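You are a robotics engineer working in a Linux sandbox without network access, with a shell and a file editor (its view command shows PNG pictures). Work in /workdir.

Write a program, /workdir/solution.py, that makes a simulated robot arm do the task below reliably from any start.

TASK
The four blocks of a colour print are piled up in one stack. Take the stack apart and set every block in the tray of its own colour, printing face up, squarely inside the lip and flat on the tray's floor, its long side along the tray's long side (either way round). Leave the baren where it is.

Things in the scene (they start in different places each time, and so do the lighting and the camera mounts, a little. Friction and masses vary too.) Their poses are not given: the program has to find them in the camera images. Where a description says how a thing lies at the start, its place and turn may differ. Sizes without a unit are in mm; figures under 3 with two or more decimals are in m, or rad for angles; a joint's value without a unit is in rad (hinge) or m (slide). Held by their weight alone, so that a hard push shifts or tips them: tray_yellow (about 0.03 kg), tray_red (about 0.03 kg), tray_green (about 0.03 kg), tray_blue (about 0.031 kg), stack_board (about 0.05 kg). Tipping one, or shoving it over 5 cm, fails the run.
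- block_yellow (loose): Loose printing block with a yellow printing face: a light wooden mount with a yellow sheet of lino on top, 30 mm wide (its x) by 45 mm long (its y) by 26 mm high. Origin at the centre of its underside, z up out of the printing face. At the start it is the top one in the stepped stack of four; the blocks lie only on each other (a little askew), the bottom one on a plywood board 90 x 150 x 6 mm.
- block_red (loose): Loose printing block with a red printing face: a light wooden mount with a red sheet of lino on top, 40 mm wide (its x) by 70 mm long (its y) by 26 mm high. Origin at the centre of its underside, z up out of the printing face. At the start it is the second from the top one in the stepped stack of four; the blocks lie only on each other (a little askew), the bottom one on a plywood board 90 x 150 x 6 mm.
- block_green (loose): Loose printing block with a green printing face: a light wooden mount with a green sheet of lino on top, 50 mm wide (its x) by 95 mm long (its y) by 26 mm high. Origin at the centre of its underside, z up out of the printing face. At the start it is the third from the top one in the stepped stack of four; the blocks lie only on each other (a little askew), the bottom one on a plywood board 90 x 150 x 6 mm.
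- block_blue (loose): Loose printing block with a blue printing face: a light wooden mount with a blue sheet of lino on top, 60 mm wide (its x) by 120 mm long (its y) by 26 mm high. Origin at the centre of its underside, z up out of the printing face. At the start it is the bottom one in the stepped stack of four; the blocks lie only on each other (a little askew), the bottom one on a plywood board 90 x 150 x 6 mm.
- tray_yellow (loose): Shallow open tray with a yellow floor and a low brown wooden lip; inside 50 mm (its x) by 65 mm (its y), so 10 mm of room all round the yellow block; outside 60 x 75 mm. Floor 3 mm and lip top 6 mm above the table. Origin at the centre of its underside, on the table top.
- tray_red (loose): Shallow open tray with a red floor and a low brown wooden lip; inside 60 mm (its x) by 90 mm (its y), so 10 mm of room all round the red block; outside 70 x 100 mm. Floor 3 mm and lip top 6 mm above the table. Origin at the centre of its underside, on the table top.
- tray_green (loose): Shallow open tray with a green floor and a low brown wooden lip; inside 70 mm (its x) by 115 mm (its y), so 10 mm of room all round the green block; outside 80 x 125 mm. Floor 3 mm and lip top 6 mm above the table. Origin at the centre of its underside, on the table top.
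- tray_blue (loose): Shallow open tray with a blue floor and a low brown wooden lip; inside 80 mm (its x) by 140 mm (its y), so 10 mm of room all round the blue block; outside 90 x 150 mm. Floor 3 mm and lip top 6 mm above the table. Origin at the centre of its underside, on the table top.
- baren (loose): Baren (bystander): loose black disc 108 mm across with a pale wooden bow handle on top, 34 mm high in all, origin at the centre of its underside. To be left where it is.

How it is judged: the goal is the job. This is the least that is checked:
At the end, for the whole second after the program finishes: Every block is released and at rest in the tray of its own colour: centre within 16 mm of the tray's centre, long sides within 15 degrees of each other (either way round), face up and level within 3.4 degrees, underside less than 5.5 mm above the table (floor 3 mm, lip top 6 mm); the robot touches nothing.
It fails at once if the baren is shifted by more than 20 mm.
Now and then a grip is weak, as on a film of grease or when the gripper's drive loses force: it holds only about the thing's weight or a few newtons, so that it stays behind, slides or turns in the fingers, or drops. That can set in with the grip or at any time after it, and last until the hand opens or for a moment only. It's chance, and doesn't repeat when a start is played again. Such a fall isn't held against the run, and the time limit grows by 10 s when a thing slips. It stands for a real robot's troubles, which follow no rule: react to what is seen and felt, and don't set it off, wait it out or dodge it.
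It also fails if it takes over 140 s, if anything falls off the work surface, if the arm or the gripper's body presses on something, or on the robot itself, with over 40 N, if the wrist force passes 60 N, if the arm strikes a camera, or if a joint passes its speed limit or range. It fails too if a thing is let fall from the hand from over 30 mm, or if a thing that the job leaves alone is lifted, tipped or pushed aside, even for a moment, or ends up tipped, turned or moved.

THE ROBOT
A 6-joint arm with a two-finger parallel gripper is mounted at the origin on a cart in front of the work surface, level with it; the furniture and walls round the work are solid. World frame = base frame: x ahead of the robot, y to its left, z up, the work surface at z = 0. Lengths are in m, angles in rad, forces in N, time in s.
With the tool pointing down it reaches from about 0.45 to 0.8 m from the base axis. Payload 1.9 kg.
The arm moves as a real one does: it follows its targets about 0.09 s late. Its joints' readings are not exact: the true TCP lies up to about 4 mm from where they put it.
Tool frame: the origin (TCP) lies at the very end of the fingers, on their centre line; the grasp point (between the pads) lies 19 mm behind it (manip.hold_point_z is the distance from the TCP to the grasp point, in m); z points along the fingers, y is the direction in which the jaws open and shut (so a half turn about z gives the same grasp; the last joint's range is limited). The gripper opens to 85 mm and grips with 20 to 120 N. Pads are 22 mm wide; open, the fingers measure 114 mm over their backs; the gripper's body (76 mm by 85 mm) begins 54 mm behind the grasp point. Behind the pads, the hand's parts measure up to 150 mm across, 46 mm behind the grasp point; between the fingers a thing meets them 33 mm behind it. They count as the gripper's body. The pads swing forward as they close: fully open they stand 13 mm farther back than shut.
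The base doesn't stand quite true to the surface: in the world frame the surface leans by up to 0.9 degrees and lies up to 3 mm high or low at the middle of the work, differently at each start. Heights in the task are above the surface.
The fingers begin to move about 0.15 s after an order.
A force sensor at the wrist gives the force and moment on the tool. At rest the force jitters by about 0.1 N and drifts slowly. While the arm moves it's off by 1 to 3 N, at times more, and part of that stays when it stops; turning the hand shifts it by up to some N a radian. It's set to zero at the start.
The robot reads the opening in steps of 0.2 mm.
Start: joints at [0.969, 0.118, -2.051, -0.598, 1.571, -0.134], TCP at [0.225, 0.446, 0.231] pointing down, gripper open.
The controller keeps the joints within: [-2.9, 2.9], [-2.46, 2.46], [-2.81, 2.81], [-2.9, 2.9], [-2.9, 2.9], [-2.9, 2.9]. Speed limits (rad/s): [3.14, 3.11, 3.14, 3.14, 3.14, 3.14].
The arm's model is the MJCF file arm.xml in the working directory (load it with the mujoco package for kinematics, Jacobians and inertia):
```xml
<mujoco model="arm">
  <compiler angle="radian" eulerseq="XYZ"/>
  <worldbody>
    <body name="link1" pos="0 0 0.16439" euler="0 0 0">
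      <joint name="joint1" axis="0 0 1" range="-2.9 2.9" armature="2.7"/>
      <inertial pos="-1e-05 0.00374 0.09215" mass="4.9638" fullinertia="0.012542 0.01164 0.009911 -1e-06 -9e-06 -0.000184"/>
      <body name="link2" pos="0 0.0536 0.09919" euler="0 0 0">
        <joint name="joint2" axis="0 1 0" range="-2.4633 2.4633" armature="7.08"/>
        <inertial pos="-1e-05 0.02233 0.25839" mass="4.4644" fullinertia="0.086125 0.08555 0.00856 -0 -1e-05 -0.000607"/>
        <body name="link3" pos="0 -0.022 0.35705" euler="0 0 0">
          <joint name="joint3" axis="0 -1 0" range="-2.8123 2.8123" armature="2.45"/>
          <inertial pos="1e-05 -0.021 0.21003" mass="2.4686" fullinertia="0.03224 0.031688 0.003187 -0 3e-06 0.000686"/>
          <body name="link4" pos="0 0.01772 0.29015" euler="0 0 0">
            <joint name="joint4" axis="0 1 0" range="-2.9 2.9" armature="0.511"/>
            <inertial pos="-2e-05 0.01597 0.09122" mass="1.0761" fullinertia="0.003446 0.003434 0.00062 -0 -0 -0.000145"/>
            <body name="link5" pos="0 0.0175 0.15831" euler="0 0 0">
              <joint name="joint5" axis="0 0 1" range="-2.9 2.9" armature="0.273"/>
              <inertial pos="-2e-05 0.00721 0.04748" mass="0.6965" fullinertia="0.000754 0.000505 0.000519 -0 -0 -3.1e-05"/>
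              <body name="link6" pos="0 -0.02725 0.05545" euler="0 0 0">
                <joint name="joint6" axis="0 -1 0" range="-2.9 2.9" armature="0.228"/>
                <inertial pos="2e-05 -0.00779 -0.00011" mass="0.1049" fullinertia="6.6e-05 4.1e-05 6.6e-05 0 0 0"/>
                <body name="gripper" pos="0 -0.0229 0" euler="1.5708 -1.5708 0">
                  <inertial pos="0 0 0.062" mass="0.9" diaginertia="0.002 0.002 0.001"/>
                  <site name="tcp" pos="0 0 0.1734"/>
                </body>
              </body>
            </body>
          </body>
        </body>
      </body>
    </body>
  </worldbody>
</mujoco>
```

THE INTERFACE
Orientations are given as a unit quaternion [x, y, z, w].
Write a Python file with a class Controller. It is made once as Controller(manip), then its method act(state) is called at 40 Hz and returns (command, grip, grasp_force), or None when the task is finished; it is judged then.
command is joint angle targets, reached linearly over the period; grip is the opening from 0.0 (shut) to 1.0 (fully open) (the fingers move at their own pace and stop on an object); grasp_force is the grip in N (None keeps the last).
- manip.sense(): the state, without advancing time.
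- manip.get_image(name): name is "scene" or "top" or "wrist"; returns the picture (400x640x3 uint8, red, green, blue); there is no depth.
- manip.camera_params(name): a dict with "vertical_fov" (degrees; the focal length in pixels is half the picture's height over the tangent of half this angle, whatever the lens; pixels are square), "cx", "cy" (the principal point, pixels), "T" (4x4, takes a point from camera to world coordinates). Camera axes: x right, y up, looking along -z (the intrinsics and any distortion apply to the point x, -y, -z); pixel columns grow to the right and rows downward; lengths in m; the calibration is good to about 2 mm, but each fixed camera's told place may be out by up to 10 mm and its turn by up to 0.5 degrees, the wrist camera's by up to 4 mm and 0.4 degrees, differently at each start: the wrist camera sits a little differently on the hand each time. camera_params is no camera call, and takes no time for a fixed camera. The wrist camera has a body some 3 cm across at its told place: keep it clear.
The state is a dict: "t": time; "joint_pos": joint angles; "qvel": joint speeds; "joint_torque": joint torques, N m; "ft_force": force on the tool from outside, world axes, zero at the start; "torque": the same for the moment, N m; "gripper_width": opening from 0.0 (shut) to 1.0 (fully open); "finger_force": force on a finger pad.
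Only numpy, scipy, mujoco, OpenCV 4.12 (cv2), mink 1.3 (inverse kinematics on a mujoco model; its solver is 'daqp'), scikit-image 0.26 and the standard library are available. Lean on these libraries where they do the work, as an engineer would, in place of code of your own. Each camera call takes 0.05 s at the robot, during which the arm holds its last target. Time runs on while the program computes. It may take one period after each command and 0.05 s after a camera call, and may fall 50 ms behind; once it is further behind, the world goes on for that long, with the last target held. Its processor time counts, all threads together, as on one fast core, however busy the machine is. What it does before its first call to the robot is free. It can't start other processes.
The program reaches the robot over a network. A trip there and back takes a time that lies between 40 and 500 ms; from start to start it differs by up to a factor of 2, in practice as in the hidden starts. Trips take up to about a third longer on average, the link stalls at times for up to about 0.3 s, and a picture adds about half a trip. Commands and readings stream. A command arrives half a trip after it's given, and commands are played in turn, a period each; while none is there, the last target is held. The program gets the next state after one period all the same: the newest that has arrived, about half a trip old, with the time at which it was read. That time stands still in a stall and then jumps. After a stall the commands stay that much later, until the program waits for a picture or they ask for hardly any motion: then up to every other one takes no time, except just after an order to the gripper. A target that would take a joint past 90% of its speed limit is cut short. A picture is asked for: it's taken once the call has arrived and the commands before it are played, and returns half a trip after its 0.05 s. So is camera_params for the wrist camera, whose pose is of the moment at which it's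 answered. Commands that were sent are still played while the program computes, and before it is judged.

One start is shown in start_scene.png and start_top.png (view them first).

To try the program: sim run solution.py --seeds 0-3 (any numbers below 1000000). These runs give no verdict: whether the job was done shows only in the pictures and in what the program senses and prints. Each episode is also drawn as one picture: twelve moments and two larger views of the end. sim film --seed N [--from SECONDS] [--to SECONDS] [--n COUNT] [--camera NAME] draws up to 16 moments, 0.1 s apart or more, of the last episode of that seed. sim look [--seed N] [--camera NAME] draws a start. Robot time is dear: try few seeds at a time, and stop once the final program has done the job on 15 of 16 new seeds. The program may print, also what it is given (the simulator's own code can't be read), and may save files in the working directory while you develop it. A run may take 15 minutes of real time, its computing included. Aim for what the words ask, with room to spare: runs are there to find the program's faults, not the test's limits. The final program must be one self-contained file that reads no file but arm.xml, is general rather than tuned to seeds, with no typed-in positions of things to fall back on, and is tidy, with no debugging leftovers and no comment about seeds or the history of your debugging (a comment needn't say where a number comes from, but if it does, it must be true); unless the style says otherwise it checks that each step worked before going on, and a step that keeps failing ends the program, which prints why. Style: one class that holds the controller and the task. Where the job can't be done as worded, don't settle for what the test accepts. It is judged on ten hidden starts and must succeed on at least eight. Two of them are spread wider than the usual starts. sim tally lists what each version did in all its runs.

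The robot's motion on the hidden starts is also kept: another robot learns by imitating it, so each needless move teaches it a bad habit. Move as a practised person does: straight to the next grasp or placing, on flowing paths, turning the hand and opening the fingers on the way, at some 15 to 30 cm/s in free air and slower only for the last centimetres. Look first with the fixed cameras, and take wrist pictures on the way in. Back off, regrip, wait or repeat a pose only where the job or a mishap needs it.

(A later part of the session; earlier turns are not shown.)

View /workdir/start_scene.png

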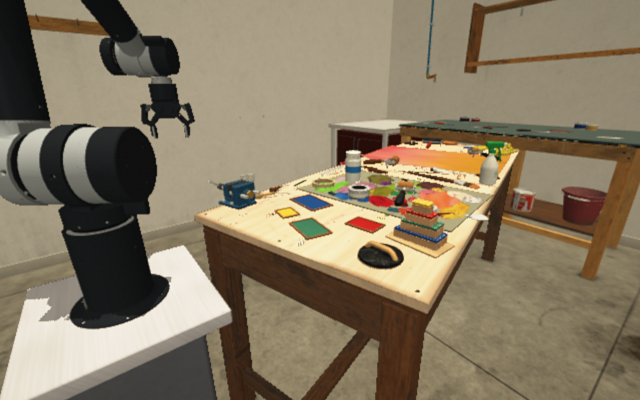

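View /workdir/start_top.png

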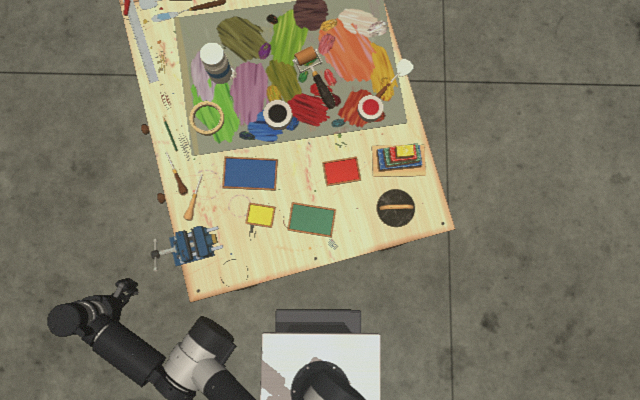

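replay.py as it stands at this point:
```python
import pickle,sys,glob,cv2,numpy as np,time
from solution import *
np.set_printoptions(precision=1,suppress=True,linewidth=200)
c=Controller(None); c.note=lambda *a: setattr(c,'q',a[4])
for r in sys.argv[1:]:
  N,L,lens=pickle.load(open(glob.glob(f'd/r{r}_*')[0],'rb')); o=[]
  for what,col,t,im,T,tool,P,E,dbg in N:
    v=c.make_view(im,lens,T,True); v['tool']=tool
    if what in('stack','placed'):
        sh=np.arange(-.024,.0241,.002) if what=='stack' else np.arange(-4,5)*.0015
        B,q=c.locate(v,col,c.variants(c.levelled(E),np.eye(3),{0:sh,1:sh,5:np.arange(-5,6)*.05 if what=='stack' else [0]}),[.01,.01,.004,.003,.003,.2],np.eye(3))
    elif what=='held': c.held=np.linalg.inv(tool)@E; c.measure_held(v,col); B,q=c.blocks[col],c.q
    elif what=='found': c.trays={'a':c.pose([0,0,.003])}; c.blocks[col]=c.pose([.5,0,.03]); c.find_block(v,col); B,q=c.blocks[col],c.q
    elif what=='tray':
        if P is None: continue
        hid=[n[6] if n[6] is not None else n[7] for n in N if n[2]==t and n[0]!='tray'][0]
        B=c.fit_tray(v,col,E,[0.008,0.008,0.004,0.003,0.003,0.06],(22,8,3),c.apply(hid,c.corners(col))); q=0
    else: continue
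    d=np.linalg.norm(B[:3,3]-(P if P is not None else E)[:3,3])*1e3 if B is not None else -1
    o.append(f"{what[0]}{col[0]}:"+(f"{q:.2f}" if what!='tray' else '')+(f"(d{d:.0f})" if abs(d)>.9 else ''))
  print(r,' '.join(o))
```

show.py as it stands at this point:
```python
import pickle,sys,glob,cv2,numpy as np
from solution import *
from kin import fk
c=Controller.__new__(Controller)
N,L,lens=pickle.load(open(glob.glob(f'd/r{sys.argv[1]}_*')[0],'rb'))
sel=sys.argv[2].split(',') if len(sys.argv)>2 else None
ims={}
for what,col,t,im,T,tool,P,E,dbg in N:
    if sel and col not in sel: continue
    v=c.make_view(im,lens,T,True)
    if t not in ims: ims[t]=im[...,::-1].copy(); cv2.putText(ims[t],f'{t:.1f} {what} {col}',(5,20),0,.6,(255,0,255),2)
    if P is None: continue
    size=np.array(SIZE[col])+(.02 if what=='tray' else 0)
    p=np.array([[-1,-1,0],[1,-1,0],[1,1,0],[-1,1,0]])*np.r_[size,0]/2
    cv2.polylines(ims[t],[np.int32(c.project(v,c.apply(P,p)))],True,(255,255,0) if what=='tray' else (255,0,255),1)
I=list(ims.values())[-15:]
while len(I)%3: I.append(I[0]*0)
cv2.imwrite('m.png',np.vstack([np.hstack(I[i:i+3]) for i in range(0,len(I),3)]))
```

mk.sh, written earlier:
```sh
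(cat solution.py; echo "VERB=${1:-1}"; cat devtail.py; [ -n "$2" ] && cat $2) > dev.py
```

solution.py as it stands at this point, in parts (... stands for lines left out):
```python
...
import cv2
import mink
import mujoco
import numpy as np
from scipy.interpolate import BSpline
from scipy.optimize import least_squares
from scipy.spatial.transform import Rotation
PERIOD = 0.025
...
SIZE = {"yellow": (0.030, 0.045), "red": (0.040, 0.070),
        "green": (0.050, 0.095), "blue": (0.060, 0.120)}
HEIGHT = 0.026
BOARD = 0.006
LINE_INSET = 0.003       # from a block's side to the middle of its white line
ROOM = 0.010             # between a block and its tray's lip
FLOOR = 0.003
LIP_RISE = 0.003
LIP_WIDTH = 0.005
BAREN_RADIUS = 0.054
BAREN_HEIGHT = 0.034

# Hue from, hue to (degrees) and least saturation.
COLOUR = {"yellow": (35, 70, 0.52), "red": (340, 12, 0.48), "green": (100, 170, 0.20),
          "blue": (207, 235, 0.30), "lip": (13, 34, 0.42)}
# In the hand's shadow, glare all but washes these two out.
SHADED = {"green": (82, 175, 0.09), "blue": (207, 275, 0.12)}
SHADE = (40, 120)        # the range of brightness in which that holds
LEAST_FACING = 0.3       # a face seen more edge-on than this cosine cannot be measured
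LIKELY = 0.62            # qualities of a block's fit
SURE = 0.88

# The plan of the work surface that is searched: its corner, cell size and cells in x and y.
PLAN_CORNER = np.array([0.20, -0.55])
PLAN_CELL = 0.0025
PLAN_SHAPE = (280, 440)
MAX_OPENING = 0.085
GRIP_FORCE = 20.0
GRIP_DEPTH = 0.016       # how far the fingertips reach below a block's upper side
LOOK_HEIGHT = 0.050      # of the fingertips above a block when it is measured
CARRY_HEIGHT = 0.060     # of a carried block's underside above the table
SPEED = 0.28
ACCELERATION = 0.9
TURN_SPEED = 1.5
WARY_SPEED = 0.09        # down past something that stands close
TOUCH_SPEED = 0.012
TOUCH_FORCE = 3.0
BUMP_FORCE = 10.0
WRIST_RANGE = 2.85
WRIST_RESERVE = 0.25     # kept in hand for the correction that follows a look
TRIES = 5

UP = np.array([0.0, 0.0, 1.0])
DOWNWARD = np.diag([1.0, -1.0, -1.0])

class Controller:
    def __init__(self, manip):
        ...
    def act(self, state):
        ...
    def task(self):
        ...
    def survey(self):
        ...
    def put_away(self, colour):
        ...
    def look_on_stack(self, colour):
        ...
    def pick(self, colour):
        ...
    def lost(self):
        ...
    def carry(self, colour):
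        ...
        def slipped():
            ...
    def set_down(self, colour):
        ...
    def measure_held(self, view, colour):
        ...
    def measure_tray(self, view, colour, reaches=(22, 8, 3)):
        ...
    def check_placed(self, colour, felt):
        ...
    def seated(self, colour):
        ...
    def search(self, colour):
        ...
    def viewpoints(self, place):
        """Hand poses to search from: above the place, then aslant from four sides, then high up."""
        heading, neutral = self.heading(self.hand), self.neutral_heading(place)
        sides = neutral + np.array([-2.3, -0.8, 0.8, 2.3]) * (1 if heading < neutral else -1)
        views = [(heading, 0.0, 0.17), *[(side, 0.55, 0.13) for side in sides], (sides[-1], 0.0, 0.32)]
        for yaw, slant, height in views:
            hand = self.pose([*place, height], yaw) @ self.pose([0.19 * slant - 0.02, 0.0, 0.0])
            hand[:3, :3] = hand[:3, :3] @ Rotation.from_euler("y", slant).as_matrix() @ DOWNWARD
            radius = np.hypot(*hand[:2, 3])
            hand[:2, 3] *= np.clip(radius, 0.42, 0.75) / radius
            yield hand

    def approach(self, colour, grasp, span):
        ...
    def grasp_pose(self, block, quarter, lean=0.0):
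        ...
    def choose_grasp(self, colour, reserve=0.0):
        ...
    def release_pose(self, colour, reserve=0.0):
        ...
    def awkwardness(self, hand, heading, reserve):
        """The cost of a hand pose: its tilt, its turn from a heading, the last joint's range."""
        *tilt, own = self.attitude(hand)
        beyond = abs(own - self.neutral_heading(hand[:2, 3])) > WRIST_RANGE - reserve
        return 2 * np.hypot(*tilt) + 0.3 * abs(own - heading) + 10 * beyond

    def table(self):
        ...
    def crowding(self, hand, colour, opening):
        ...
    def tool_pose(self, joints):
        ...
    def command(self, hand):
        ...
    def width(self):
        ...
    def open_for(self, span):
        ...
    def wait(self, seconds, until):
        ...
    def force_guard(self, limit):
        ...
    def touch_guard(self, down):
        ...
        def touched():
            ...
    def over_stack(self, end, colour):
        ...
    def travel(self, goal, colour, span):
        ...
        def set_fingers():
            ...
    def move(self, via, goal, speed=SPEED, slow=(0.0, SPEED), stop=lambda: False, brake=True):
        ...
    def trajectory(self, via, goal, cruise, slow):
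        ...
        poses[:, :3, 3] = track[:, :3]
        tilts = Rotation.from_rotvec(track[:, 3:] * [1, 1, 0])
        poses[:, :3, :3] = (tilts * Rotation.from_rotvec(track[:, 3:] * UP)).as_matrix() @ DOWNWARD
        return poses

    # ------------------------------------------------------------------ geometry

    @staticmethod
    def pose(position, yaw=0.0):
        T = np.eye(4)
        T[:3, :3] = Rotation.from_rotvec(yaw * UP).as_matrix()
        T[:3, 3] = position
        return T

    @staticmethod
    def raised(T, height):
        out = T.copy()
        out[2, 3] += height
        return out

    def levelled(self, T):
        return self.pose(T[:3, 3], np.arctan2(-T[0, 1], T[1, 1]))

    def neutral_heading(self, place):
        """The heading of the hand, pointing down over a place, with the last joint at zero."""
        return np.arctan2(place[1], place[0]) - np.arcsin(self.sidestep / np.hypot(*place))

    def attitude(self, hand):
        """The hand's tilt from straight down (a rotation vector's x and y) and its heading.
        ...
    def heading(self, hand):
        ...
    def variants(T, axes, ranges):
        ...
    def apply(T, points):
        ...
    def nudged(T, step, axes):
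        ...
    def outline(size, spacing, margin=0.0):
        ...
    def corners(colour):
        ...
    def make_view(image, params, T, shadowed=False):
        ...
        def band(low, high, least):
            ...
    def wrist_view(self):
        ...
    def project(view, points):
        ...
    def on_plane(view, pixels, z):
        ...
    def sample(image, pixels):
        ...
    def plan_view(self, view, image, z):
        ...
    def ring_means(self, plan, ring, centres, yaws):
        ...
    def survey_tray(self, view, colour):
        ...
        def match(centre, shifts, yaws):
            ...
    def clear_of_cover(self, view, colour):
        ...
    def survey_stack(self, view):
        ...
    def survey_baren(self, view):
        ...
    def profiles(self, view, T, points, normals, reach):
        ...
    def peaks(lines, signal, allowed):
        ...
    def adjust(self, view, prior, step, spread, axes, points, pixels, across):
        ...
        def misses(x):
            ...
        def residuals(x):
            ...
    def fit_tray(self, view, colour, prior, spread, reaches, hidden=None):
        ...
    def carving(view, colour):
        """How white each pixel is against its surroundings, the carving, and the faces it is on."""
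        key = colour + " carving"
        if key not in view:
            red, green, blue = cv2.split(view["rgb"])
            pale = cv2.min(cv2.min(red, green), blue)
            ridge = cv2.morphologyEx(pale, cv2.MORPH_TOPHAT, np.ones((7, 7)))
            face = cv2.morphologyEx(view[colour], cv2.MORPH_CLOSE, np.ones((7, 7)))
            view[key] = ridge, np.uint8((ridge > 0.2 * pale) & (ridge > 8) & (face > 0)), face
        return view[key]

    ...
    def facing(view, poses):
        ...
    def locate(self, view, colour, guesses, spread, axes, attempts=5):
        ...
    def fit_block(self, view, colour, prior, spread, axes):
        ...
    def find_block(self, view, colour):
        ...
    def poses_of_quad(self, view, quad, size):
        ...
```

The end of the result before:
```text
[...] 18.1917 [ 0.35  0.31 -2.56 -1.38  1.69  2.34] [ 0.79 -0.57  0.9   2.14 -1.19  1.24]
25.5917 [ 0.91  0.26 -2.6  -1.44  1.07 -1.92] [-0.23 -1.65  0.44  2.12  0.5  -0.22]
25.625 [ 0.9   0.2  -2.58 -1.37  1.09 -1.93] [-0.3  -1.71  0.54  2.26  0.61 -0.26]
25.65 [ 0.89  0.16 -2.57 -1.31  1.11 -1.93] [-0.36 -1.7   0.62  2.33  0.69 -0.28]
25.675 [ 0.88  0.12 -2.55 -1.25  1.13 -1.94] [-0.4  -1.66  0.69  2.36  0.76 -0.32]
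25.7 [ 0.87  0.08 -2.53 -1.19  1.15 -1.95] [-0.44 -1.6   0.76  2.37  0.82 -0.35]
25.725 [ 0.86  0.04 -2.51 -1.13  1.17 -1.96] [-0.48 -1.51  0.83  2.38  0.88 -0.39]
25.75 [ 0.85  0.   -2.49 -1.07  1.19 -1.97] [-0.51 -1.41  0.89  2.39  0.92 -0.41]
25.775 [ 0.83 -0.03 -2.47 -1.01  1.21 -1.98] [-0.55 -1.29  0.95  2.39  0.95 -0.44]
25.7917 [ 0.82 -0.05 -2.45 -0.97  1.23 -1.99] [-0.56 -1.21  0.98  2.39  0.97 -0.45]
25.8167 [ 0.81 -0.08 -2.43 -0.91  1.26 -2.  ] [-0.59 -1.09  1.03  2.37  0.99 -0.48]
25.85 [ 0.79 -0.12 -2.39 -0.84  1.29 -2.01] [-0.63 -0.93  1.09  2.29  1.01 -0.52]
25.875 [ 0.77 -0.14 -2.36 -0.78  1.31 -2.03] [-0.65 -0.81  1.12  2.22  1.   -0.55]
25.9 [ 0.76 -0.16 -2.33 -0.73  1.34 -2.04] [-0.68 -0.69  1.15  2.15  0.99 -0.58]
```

```bash
cd /workdir; cat > t8.py <<'E'
import pickle,sys,glob,cv2,numpy as np,time
from solution import *
c=Controller(None); rows=[]
for r,w,k in ((4,'placed','yellow'),(5,'placed','yellow'),(5,'placed','green'),(5,'held','green'),(5,'placed','blue'),(8,'placed','red')):
  N,L,lens=pickle.load(open(glob.glob(f'd/r{r}_*')[0],'rb'))
  for what,col,t,im,T,tool,P,E,dbg in N:
    if what!=w or col!=k: continue
    v=c.make_view(im,lens,T,True)
    m=np.dstack([v['lip']*160,v[col]*120,c.carving(v,col)[1]*255]).astype(np.uint8)
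    rows.append(np.vstack([cv2.resize(a[100:400,190:360],None,fx=2,fy=2,interpolation=0) for a in (im[...,::-1],m)]))
cv2.imwrite('m.png',np.hstack(rows[:6]))
E
python t8.py
```

View /workdir/m.png

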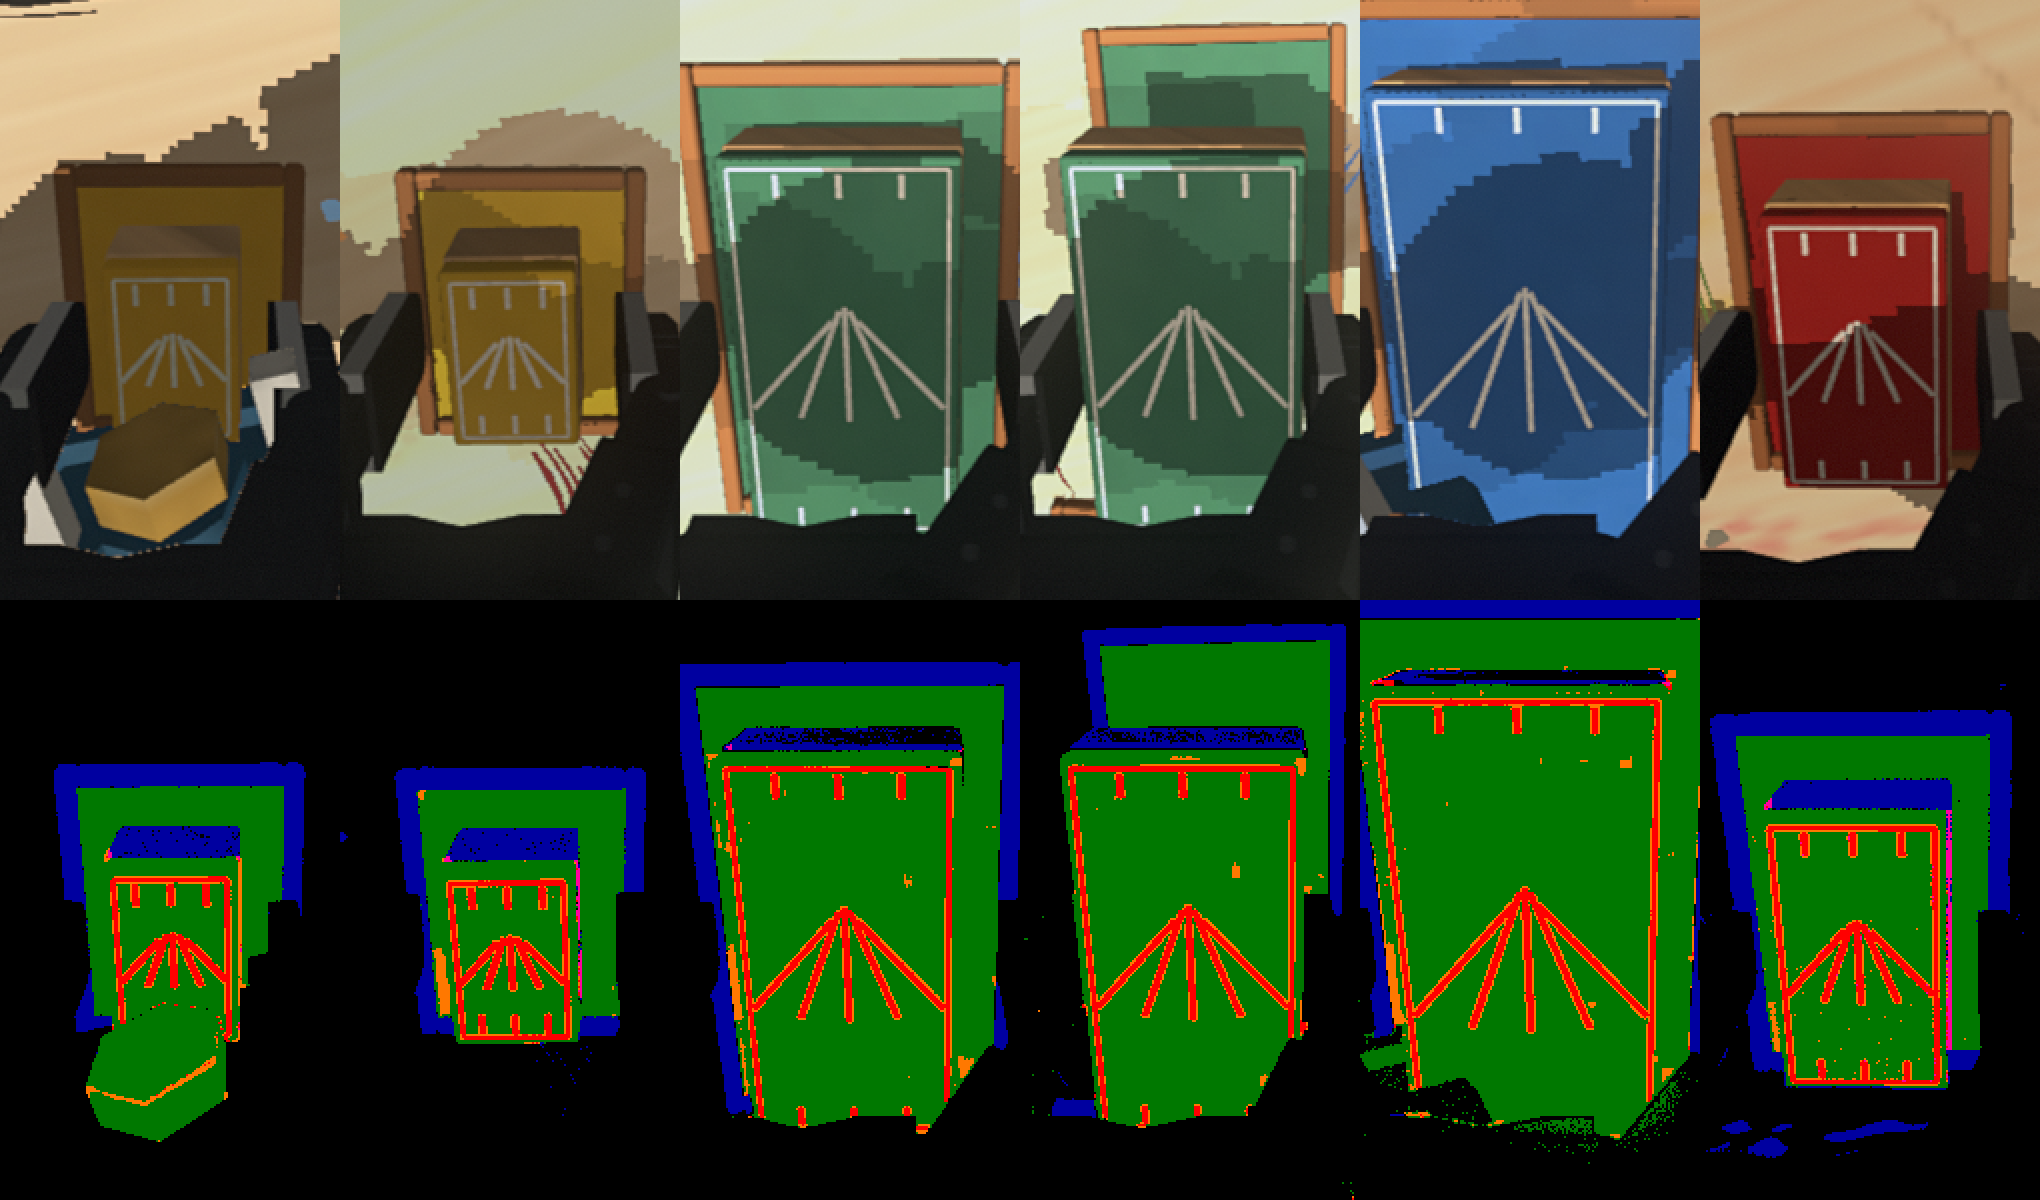

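```bash
cd /workdir; python - <<'E'
s=open('solution.py').read()
def rep(a,b):
    global s
    assert a in s,a
    s=s.replace(a,b)
rep('''            ridge = cv2.morphologyEx(pale, cv2.MORPH_TOPHAT, np.ones((7, 7)))
            face = cv2.morphologyEx(view[colour], cv2.MORPH_CLOSE, np.ones((7, 7)))
            view[key] = ridge, np.uint8((ridge > 0.2 * pale) & (ridge > 8) & (face > 0)), face
''','''            window = np.ones((7, 7))
            ridge = cv2.morphologyEx(pale, cv2.MORPH_TOPHAT, window)
            whiter = cv2.morphologyEx(pale / (view["value"] + 1), cv2.MORPH_TOPHAT, window) > 0.08
            face = cv2.morphologyEx(view[colour], cv2.MORPH_CLOSE, window)
            carved = (ridge > 0.2 * pale) & (ridge > 8) & whiter & (face > view["lip"])
            view[key] = ridge, np.uint8(carved), face
''')
rep("SHADE = (40, 120) ","SHADE = (44, 120) ")
rep('''            radius = np.hypot(*hand[:2, 3])
            hand[:2, 3] *= np.clip(radius, 0.42, 0.75) / radius
''','''            wrist = self.wrist_place(hand)
            hand[:2, 3] += wrist * (np.clip(np.hypot(*wrist), *REACH) / np.hypot(*wrist) - 1)
''')
rep('''        """The cost of a hand pose: its tilt, its turn from a heading, the last joint's range."""
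        *tilt, own = self.attitude(hand)
        beyond = abs(own - self.neutral_heading(hand[:2, 3])) > WRIST_RANGE - reserve
        return 2 * np.hypot(*tilt) + 0.3 * abs(own - heading) + 10 * beyond
''','''        """The cost of a hand pose: its tilt, its turn from a heading, the arm's reach and range."""
        *tilt, own = self.attitude(hand)
        radius = np.hypot(*self.wrist_place(hand))
        beyond = abs(own - self.neutral_heading(hand[:2, 3])) > WRIST_RANGE - reserve
        return (2 * np.hypot(*tilt) + 0.3 * abs(own - heading)
                + 15 * abs(radius - np.clip(radius, *REACH)) + 10 * beyond)
''')
rep('''    def neutral_heading(''','''    @staticmethod
    def wrist_place(hand):
        return hand[:2, 3] - HAND_LENGTH * hand[:2, 2]

    def neutral_heading(''')
rep("WRIST_RANGE = 2.85","HAND_LENGTH = 0.196      # from the fingertips to the fifth joint's axis\nREACH = (0.40, 0.78)     # comfortable distances of the wrist from the base\nWRIST_RANGE = 2.85")
open('solution.py','w').write(s)
E
python replay.py 2 3 4 5 6 7 8 9 10; python syn.py | grep BAD
cat > drop.py <<'E'
class Controller(Controller):
    """dev only: lets each block go once in mid-carry"""
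    def carry(s, colour):
        s.dropped=getattr(s,'dropped',set())
        g=super().carry(colour); n=0; when=int(np.random.default_rng().uniform(*((14,24) if colour in('yellow','red') else (16,45))))
        s.fake=0
        try:
            while True:
                next(g); n+=1
                if n==when-7 and colour not in s.dropped: s.dropped.add(colour); s.fake=6; print('DROP',colour,s.state['t'])
                yield
        except StopIteration as e: return e.value
    def act(s,st):
        r=super().act(st)
        if r is not None and getattr(s,'fake',0)>0: s.fake-=1; r=(r[0],(s.span+.006)/.085,r[2])
        return r
E
sh mk.sh 0 drop.py; sim run dev.py --seeds 30-32
```

```text
2 sy:0.98 hy:0.98 ty: py:0.92 ty: sr:0.96 hr:1.00 tr: pr:0.95 tr: sg:0.98 hg:0.94 tg: pg:0.97 tg: sb:0.97 hb:0.85 tb: pb:0.84 tb:
3 sy:0.97 hy:1.00(d4) ty:(d2) py:0.00(d-1) fy:1.00(d30) fy:0.00(d148) fy:0.00(d149) fy:0.00(d149) fy:0.93(d20) fy:0.00(d149) fy:0.00(d149)
4 sy:0.97 hy:0.98 ty: py:0.67 ty: sr:0.95 hr:0.96 tr: pr:0.91 tr: sg:0.97 hg:0.94 tg:(d2) pg:0.95 tg: sb:0.96 hb:0.85 tb: pb:0.86 tb:
5 sy:0.94 hy:1.00 ty: py:0.98 ty: sr:0.97 hr:0.95 tr: pr:1.00 tr: sg:0.97 hg:0.81 tg:(d3) pg:0.85 tg: sb:0.97 hb:0.87 tb: pb:0.79 tb:
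6 sy:0.97 hy:1.00 ty: py:0.98 ty: sr:0.97 fr:1.00 fr:0.97 hr:0.99 tr: pr:1.00 tr: sg:0.98 hg:0.94 tg: pg:0.96 tg: sb:0.98 hb:0.84 tb: pb:0.85 tb:
7 sy:0.97 hy:1.00 ty: py:0.99 ty: sr:0.97 hr:0.93 tr: pr:1.00 tr: sg:0.90 fg:0.89 fg:0.87 fg:0.86 fg:0.90 fg:0.62(d14) fg:0.63(d3) fg:0.55(d253) fg:0.80(d5) tg: fg:0.88
8 sy:0.98 hy:1.00 ty: py:0.94 ty: sr:0.98 hr:0.95 tr: pr:0.99 tr: sg:0.97 hg:0.97 tg: pg:0.93 tg: sb:0.95 hb:0.85 tb: pb:0.80 tb:
9 sy:0.97 hy:1.00 ty: hy:1.00 ty: py:0.82(d1) fy:0.81(d8) ty: sr:0.98 hr:0.96 tr: pr:1.00 tr: sg:0.98 hg:0.94 tg: pg:0.97 tg: sb:0.96 hb:0.88 tb: pb:0.85 tb:
10 sy:0.96 hy:0.98 ty: py:0.93 ty: sr:0.98 hr:1.00 tr: pr:0.99 tr: sg:0.92 hg:0.97 tg: pg:1.00 tg: sb:0.92 hb:0.95 tb: pb:0.93 tb:
   BAD held yellow 0.95 [2.7 3.2] [11.8  9.1] 0.91
   BAD free blue True 0.89 [23.  31.7] 0.98 0.14
   BAD free yellow True 0.96 [79.5 56.2] 0.84 0.19
   BAD free yellow True 1.0 [1.  6.8] 0.94 0.05
   BAD free yellow True 0.95 [114.1  57.8] 0.87 0.17
   BAD free yellow True 0.98 [ 1.1 25. ] 0.98 0.08
   BAD free yellow True 0.92 [ 2.6 13. ] 0.98 0.08
   BAD free red True 1.0 [0.9 9.8] 1.0 0.05
   BAD free yellow True 0.98 [ 1.4 17. ] 0.98 0.05
   BAD free yellow True 1.0 [ 2.1 10.2] 0.99 0.05
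   BAD free red True 0.99 [ 0.7 10.3] 1.0 0.05
   BAD free yellow True 0.9 [ 3.7 20.6] 0.78 0.07
seed 30: ran (42.97 s, 1.18 s of it while the program computed)
  peaks (forces smoothed over 0.04 s; joint_speed as a share of its limit): {'wrist_N': 12.46, 'joint_speed': 0.36}
  printed:
    DROP yellow 4.825
    yellow block: it slipped out of the fingers
    5.9 found yellow q=0.41 n=25/27 p=[654.7  44.6  29.9] d=[-116.8  -65.2 -103.5] r=[  0.9   7.1 -96.9]
    7.2 found yellow q=0.94 n=61/61 p=[583.3 -15.8 110.1] d=[-42.8  -8.2 -23.1] r=[  0.2  -1.8 176.4]
    7.2 seated yellow p=[100.6  14.7 110.4] yaw=2.8 gap=-91.7
    8.0 found yellow q=0.98 n=61/61 p=[583.6 -17.8 110.3] d=[ 0.4 -2.   0.2] r=[-0.9 -0.3  0.1]
    8.0 seated yellow p=[100.9  12.7 110.7] yaw=2.7 gap=-92.0
    11.4 touch yellow dz=-0.5 F=[-1.6  0.8  7.6]
    11.8 seated yellow p=[ 1.8 -0.4 25.5] yaw=-0.5 gap=7.9
    DROP red 14.6667
    red block: it slipped out of the fingers
    15.8 found red q=0.78 n=42/42 p=[ 628.1 -130.6   29. ] d=[-20.6  21.2 -85.8] r=[ 1.7  2.1 -0.7]
    15.8 seated red p=[  17.2 -108.8   21.9] yaw=-4.7 gap=-99.6
    17.1 found red q=0.96 n=96/96 p=[ 628.  -130.    30.3] d=[ 0.1 -0.6  1.3] r=[-4.6 -2.8  0.7]
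    17.1 seated red p=[  17.3 -109.4   23.1] yaw=-5.5 gap=-102.3
    20.9 touch red dz=-0.3 F=[-0.1  1.   3.3]
    21.3 seated red p=[-1.2  0.5 25.5] yaw=0.6 gap=8.2
    DROP green 24.625
    green block: it slipped out of the fingers
    25.7 found green q=0.98 n=130/131 p=[515.6  61.9  25.4] d=[-10.7   7.  -63.1] r=[  -1.9    1.1 -178.5]
    25.7 seated green p=[ 141.  -172.5   28.8] yaw=3.6 gap=-164.0
    26.6 found green q=0.98 n=129/130 p=[515.2  61.2  24.2] d=[-0.5 -0.7 -1.2] r=[-0.7 -0.8  0.1]
    26.6 seated green p=[ 140.5 -173.2   27.6] yaw=3.6 gap=-164.7
    30.6 touch green dz=-4.0 F=[-0.5  0.3  2.3]
    30.9 seated green p=[ 0.1  1.2 24.4] yaw=-0.2 gap=9.0
    DROP blue 35.0
    blue block: it slipped out of the fingers
    36.1 found blue q=0.95 n=164/164 p=[530.1 144.   30.3] d=[ -6.8  29.3 -55.2] r=[  2.1  -4.7 179.6]
    36.1 seated blue p=[  9.6 -60.1  29.4] yaw=-0.1 gap=-51.5
    36.8 found blue q=0.91 n=161/161 p=[530.7 142.7  30.4] d=[ 0.4 -1.4 -0. ] r=[-0.2  0.1 -0. ]
    36.8 seated blue p=[ 10.  -61.5  29.5] yaw=-0.0 gap=-52.9
    40.5 touch blue dz=-1.1 F=[-1.1 -0.6  5.4]
    40.8 seated blue p=[-0.4  1.3 24.9] yaw=-0.1 gap=9.0
    All four blocks lie in their trays.
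    saved 12
seed 31: stopped at 21.02 s: the force at the wrist passed 60 N (21.02 s, 1.2 s of it while the program computed)
  peaks (forces smoothed over 0.04 s; joint_speed as a share of its limit): {'wrist_N': 65.36, 'joint_speed': 0.79}
  printed:
    DROP yellow 5.1083
    yellow block: it slipped out of the fingers
    6.2 found yellow q=0.88 n=46/47 p=[ 618.7 -189.9  106. ] d=[ 20.3 -45.  -35.2] r=[ -9.8 -35.8   2.7]
    6.2 seated yellow p=[ 162.9 -187.    98.8] yaw=-21.5 gap=-178.7
    8.2 found yellow q=0.79 n=31/34 p=[ 615.7 -188.7  111.7] d=[1.7 1.2 6.2] r=[11.2 34.4  0.9]
    8.2 seated yellow p=[ 159.9 -185.8  104.5] yaw=-26.3 gap=-180.1
    14.4 touch yellow dz=-4.2 F=[-3.2 -0.2 10.1]
    14.8 seated yellow p=[ 0.9 -0.5 25.5] yaw=-0.3 gap=8.9
    DROP red 18.0833
    red block: it slipped out of the fingers
    19.2 found red q=0.70 n=65/67 p=[ 609.3 -157.8   96.7] d=[  8.2 -30.6 -18.7] r=[39.1 36.4 81.3]
    19.2 seated red p=[-197.9  303.6   89.8] yaw=35.1 gap=-296.6
seed 32: ran (26.5 s, 0.77 s of it while the program computed)
  peaks (forces smoothed over 0.04 s; joint_speed as a share of its limit): {'wrist_N': 3.94, 'joint_speed': 0.73}
  printed:
    DROP yellow 4.8417
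    yellow block: it slipped out of the fingers
    5.9 found yellow q=0.71 n=23/23 p=[639.9 -79.6  35.1] d=[-104.4  -55.6 -109. ] r=[   0.3   -0.3 -147.4]
    5.9 seated yellow p=[  48.6 -156.8   24.4] yaw=20.8 gap=-150.7
    7.3 found yellow q=0.96 n=60/61 p=[639.7 -77.8  34.6] d=[ 0.3  1.7 -0.5] r=[-0.  -0.2  0.2]
    7.3 seated yellow p=[  48.9 -158.6   23.9] yaw=21.0 gap=-152.4
    10.6 touch yellow dz=1.6 F=[-0.3  0.2  3.4]
    11.0 seated yellow p=[ 0.9  0.8 25.7] yaw=-0.8 gap=8.8
    DROP red 14.4083
    red block: it slipped out of the fingers
    15.5 found red NONE
    16.6 found red NONE
    17.9 found red NONE
    19.7 found red NONE
    21.6 found red NONE
    23.4 found red q=0.26 n=22/23 p=[761.9  51.3  31.6] d=[-318.   -65.4  -82. ] r=[   4.     1.6 -107.1]
    25.0 found red q=0.17 n=13/16 p=[796.4  -6.1  32.4] d=[-362.6  -15.5  -81. ] r=[ -5.6   3.2 -28. ]
    Stopped: the red block's printing face is nowhere to be seen
    saved 11
seed 30 drawn, picture: /workdir/pics/film_14_30.png
seed 31 drawn, picture: /workdir/pics/film_14_31.png
seed 32 drawn, picture: /workdir/pics/film_14_32.png
3 run
```

```bash
cd /workdir; sim film --seed 31 --from 17.8 --to 21.0 --n 12 --camera wrist; sim film --seed 31 --from 17.8 --to 21.0 --n 12 --camera scene;  sim film --seed 32 --from 14.3 --to 15.4 --n 12 --camera wrist; python show.py 11 red; ls -t pics | head
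```

View /workdir/m.png

View /workdir/pics/film_14_31.png

```text
picture: /workdir/pics/part_1_31.png
picture: /workdir/pics/part_2_31.png
picture: /workdir/pics/part_3_32.png
part_3_32.png
part_2_31.png
part_1_31.png
film_14_32.png
film_14_31.png
film_14_30.png
part_0_21.png
film_11_16.png
film_10_21.png
film_9_1.png
```

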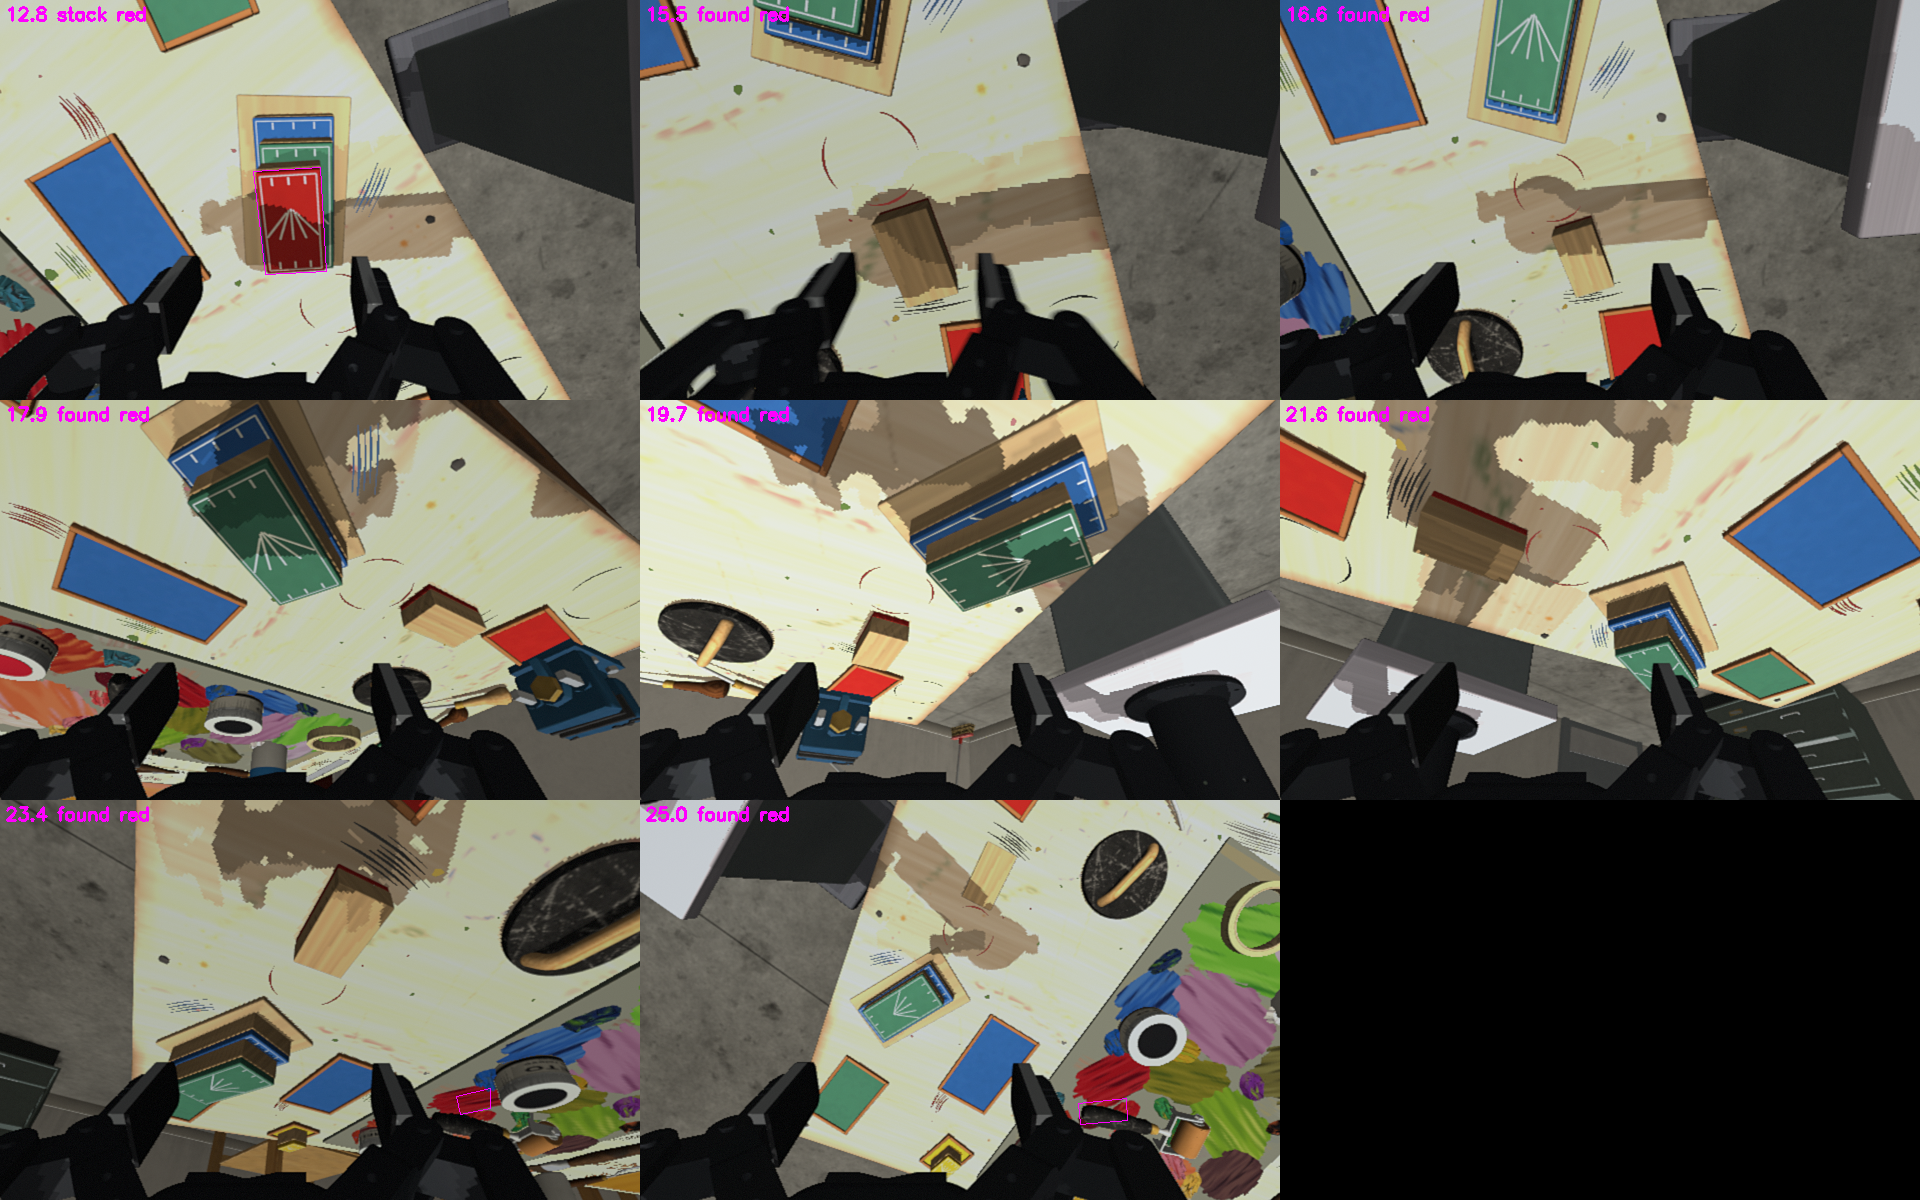

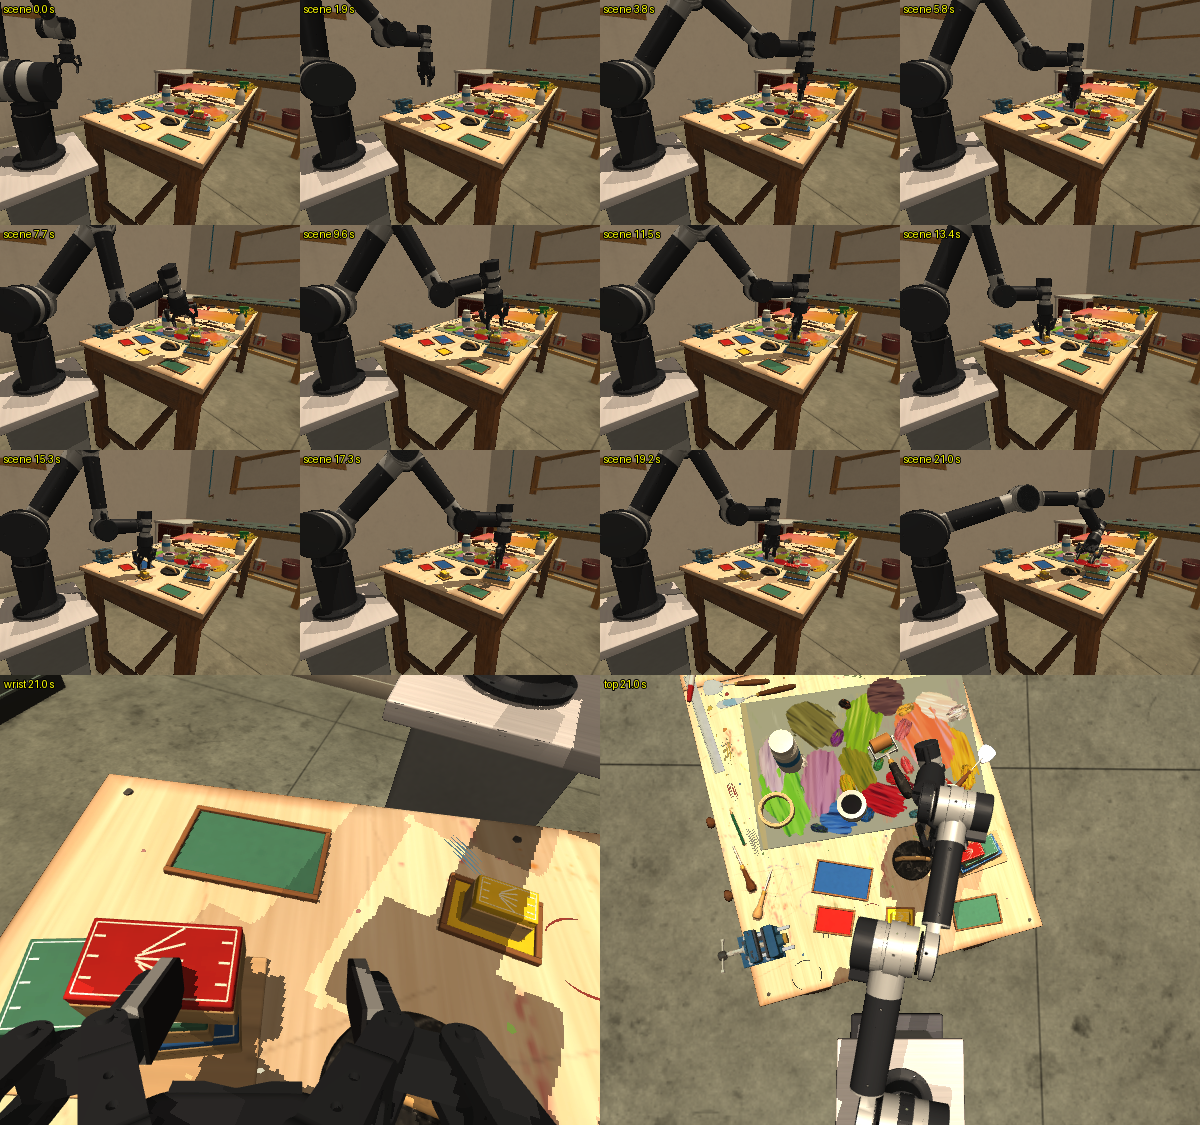

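View /workdir/pics/part_1_31.png

View /workdir/pics/part_2_31.png

View /workdir/pics/part_3_32.png

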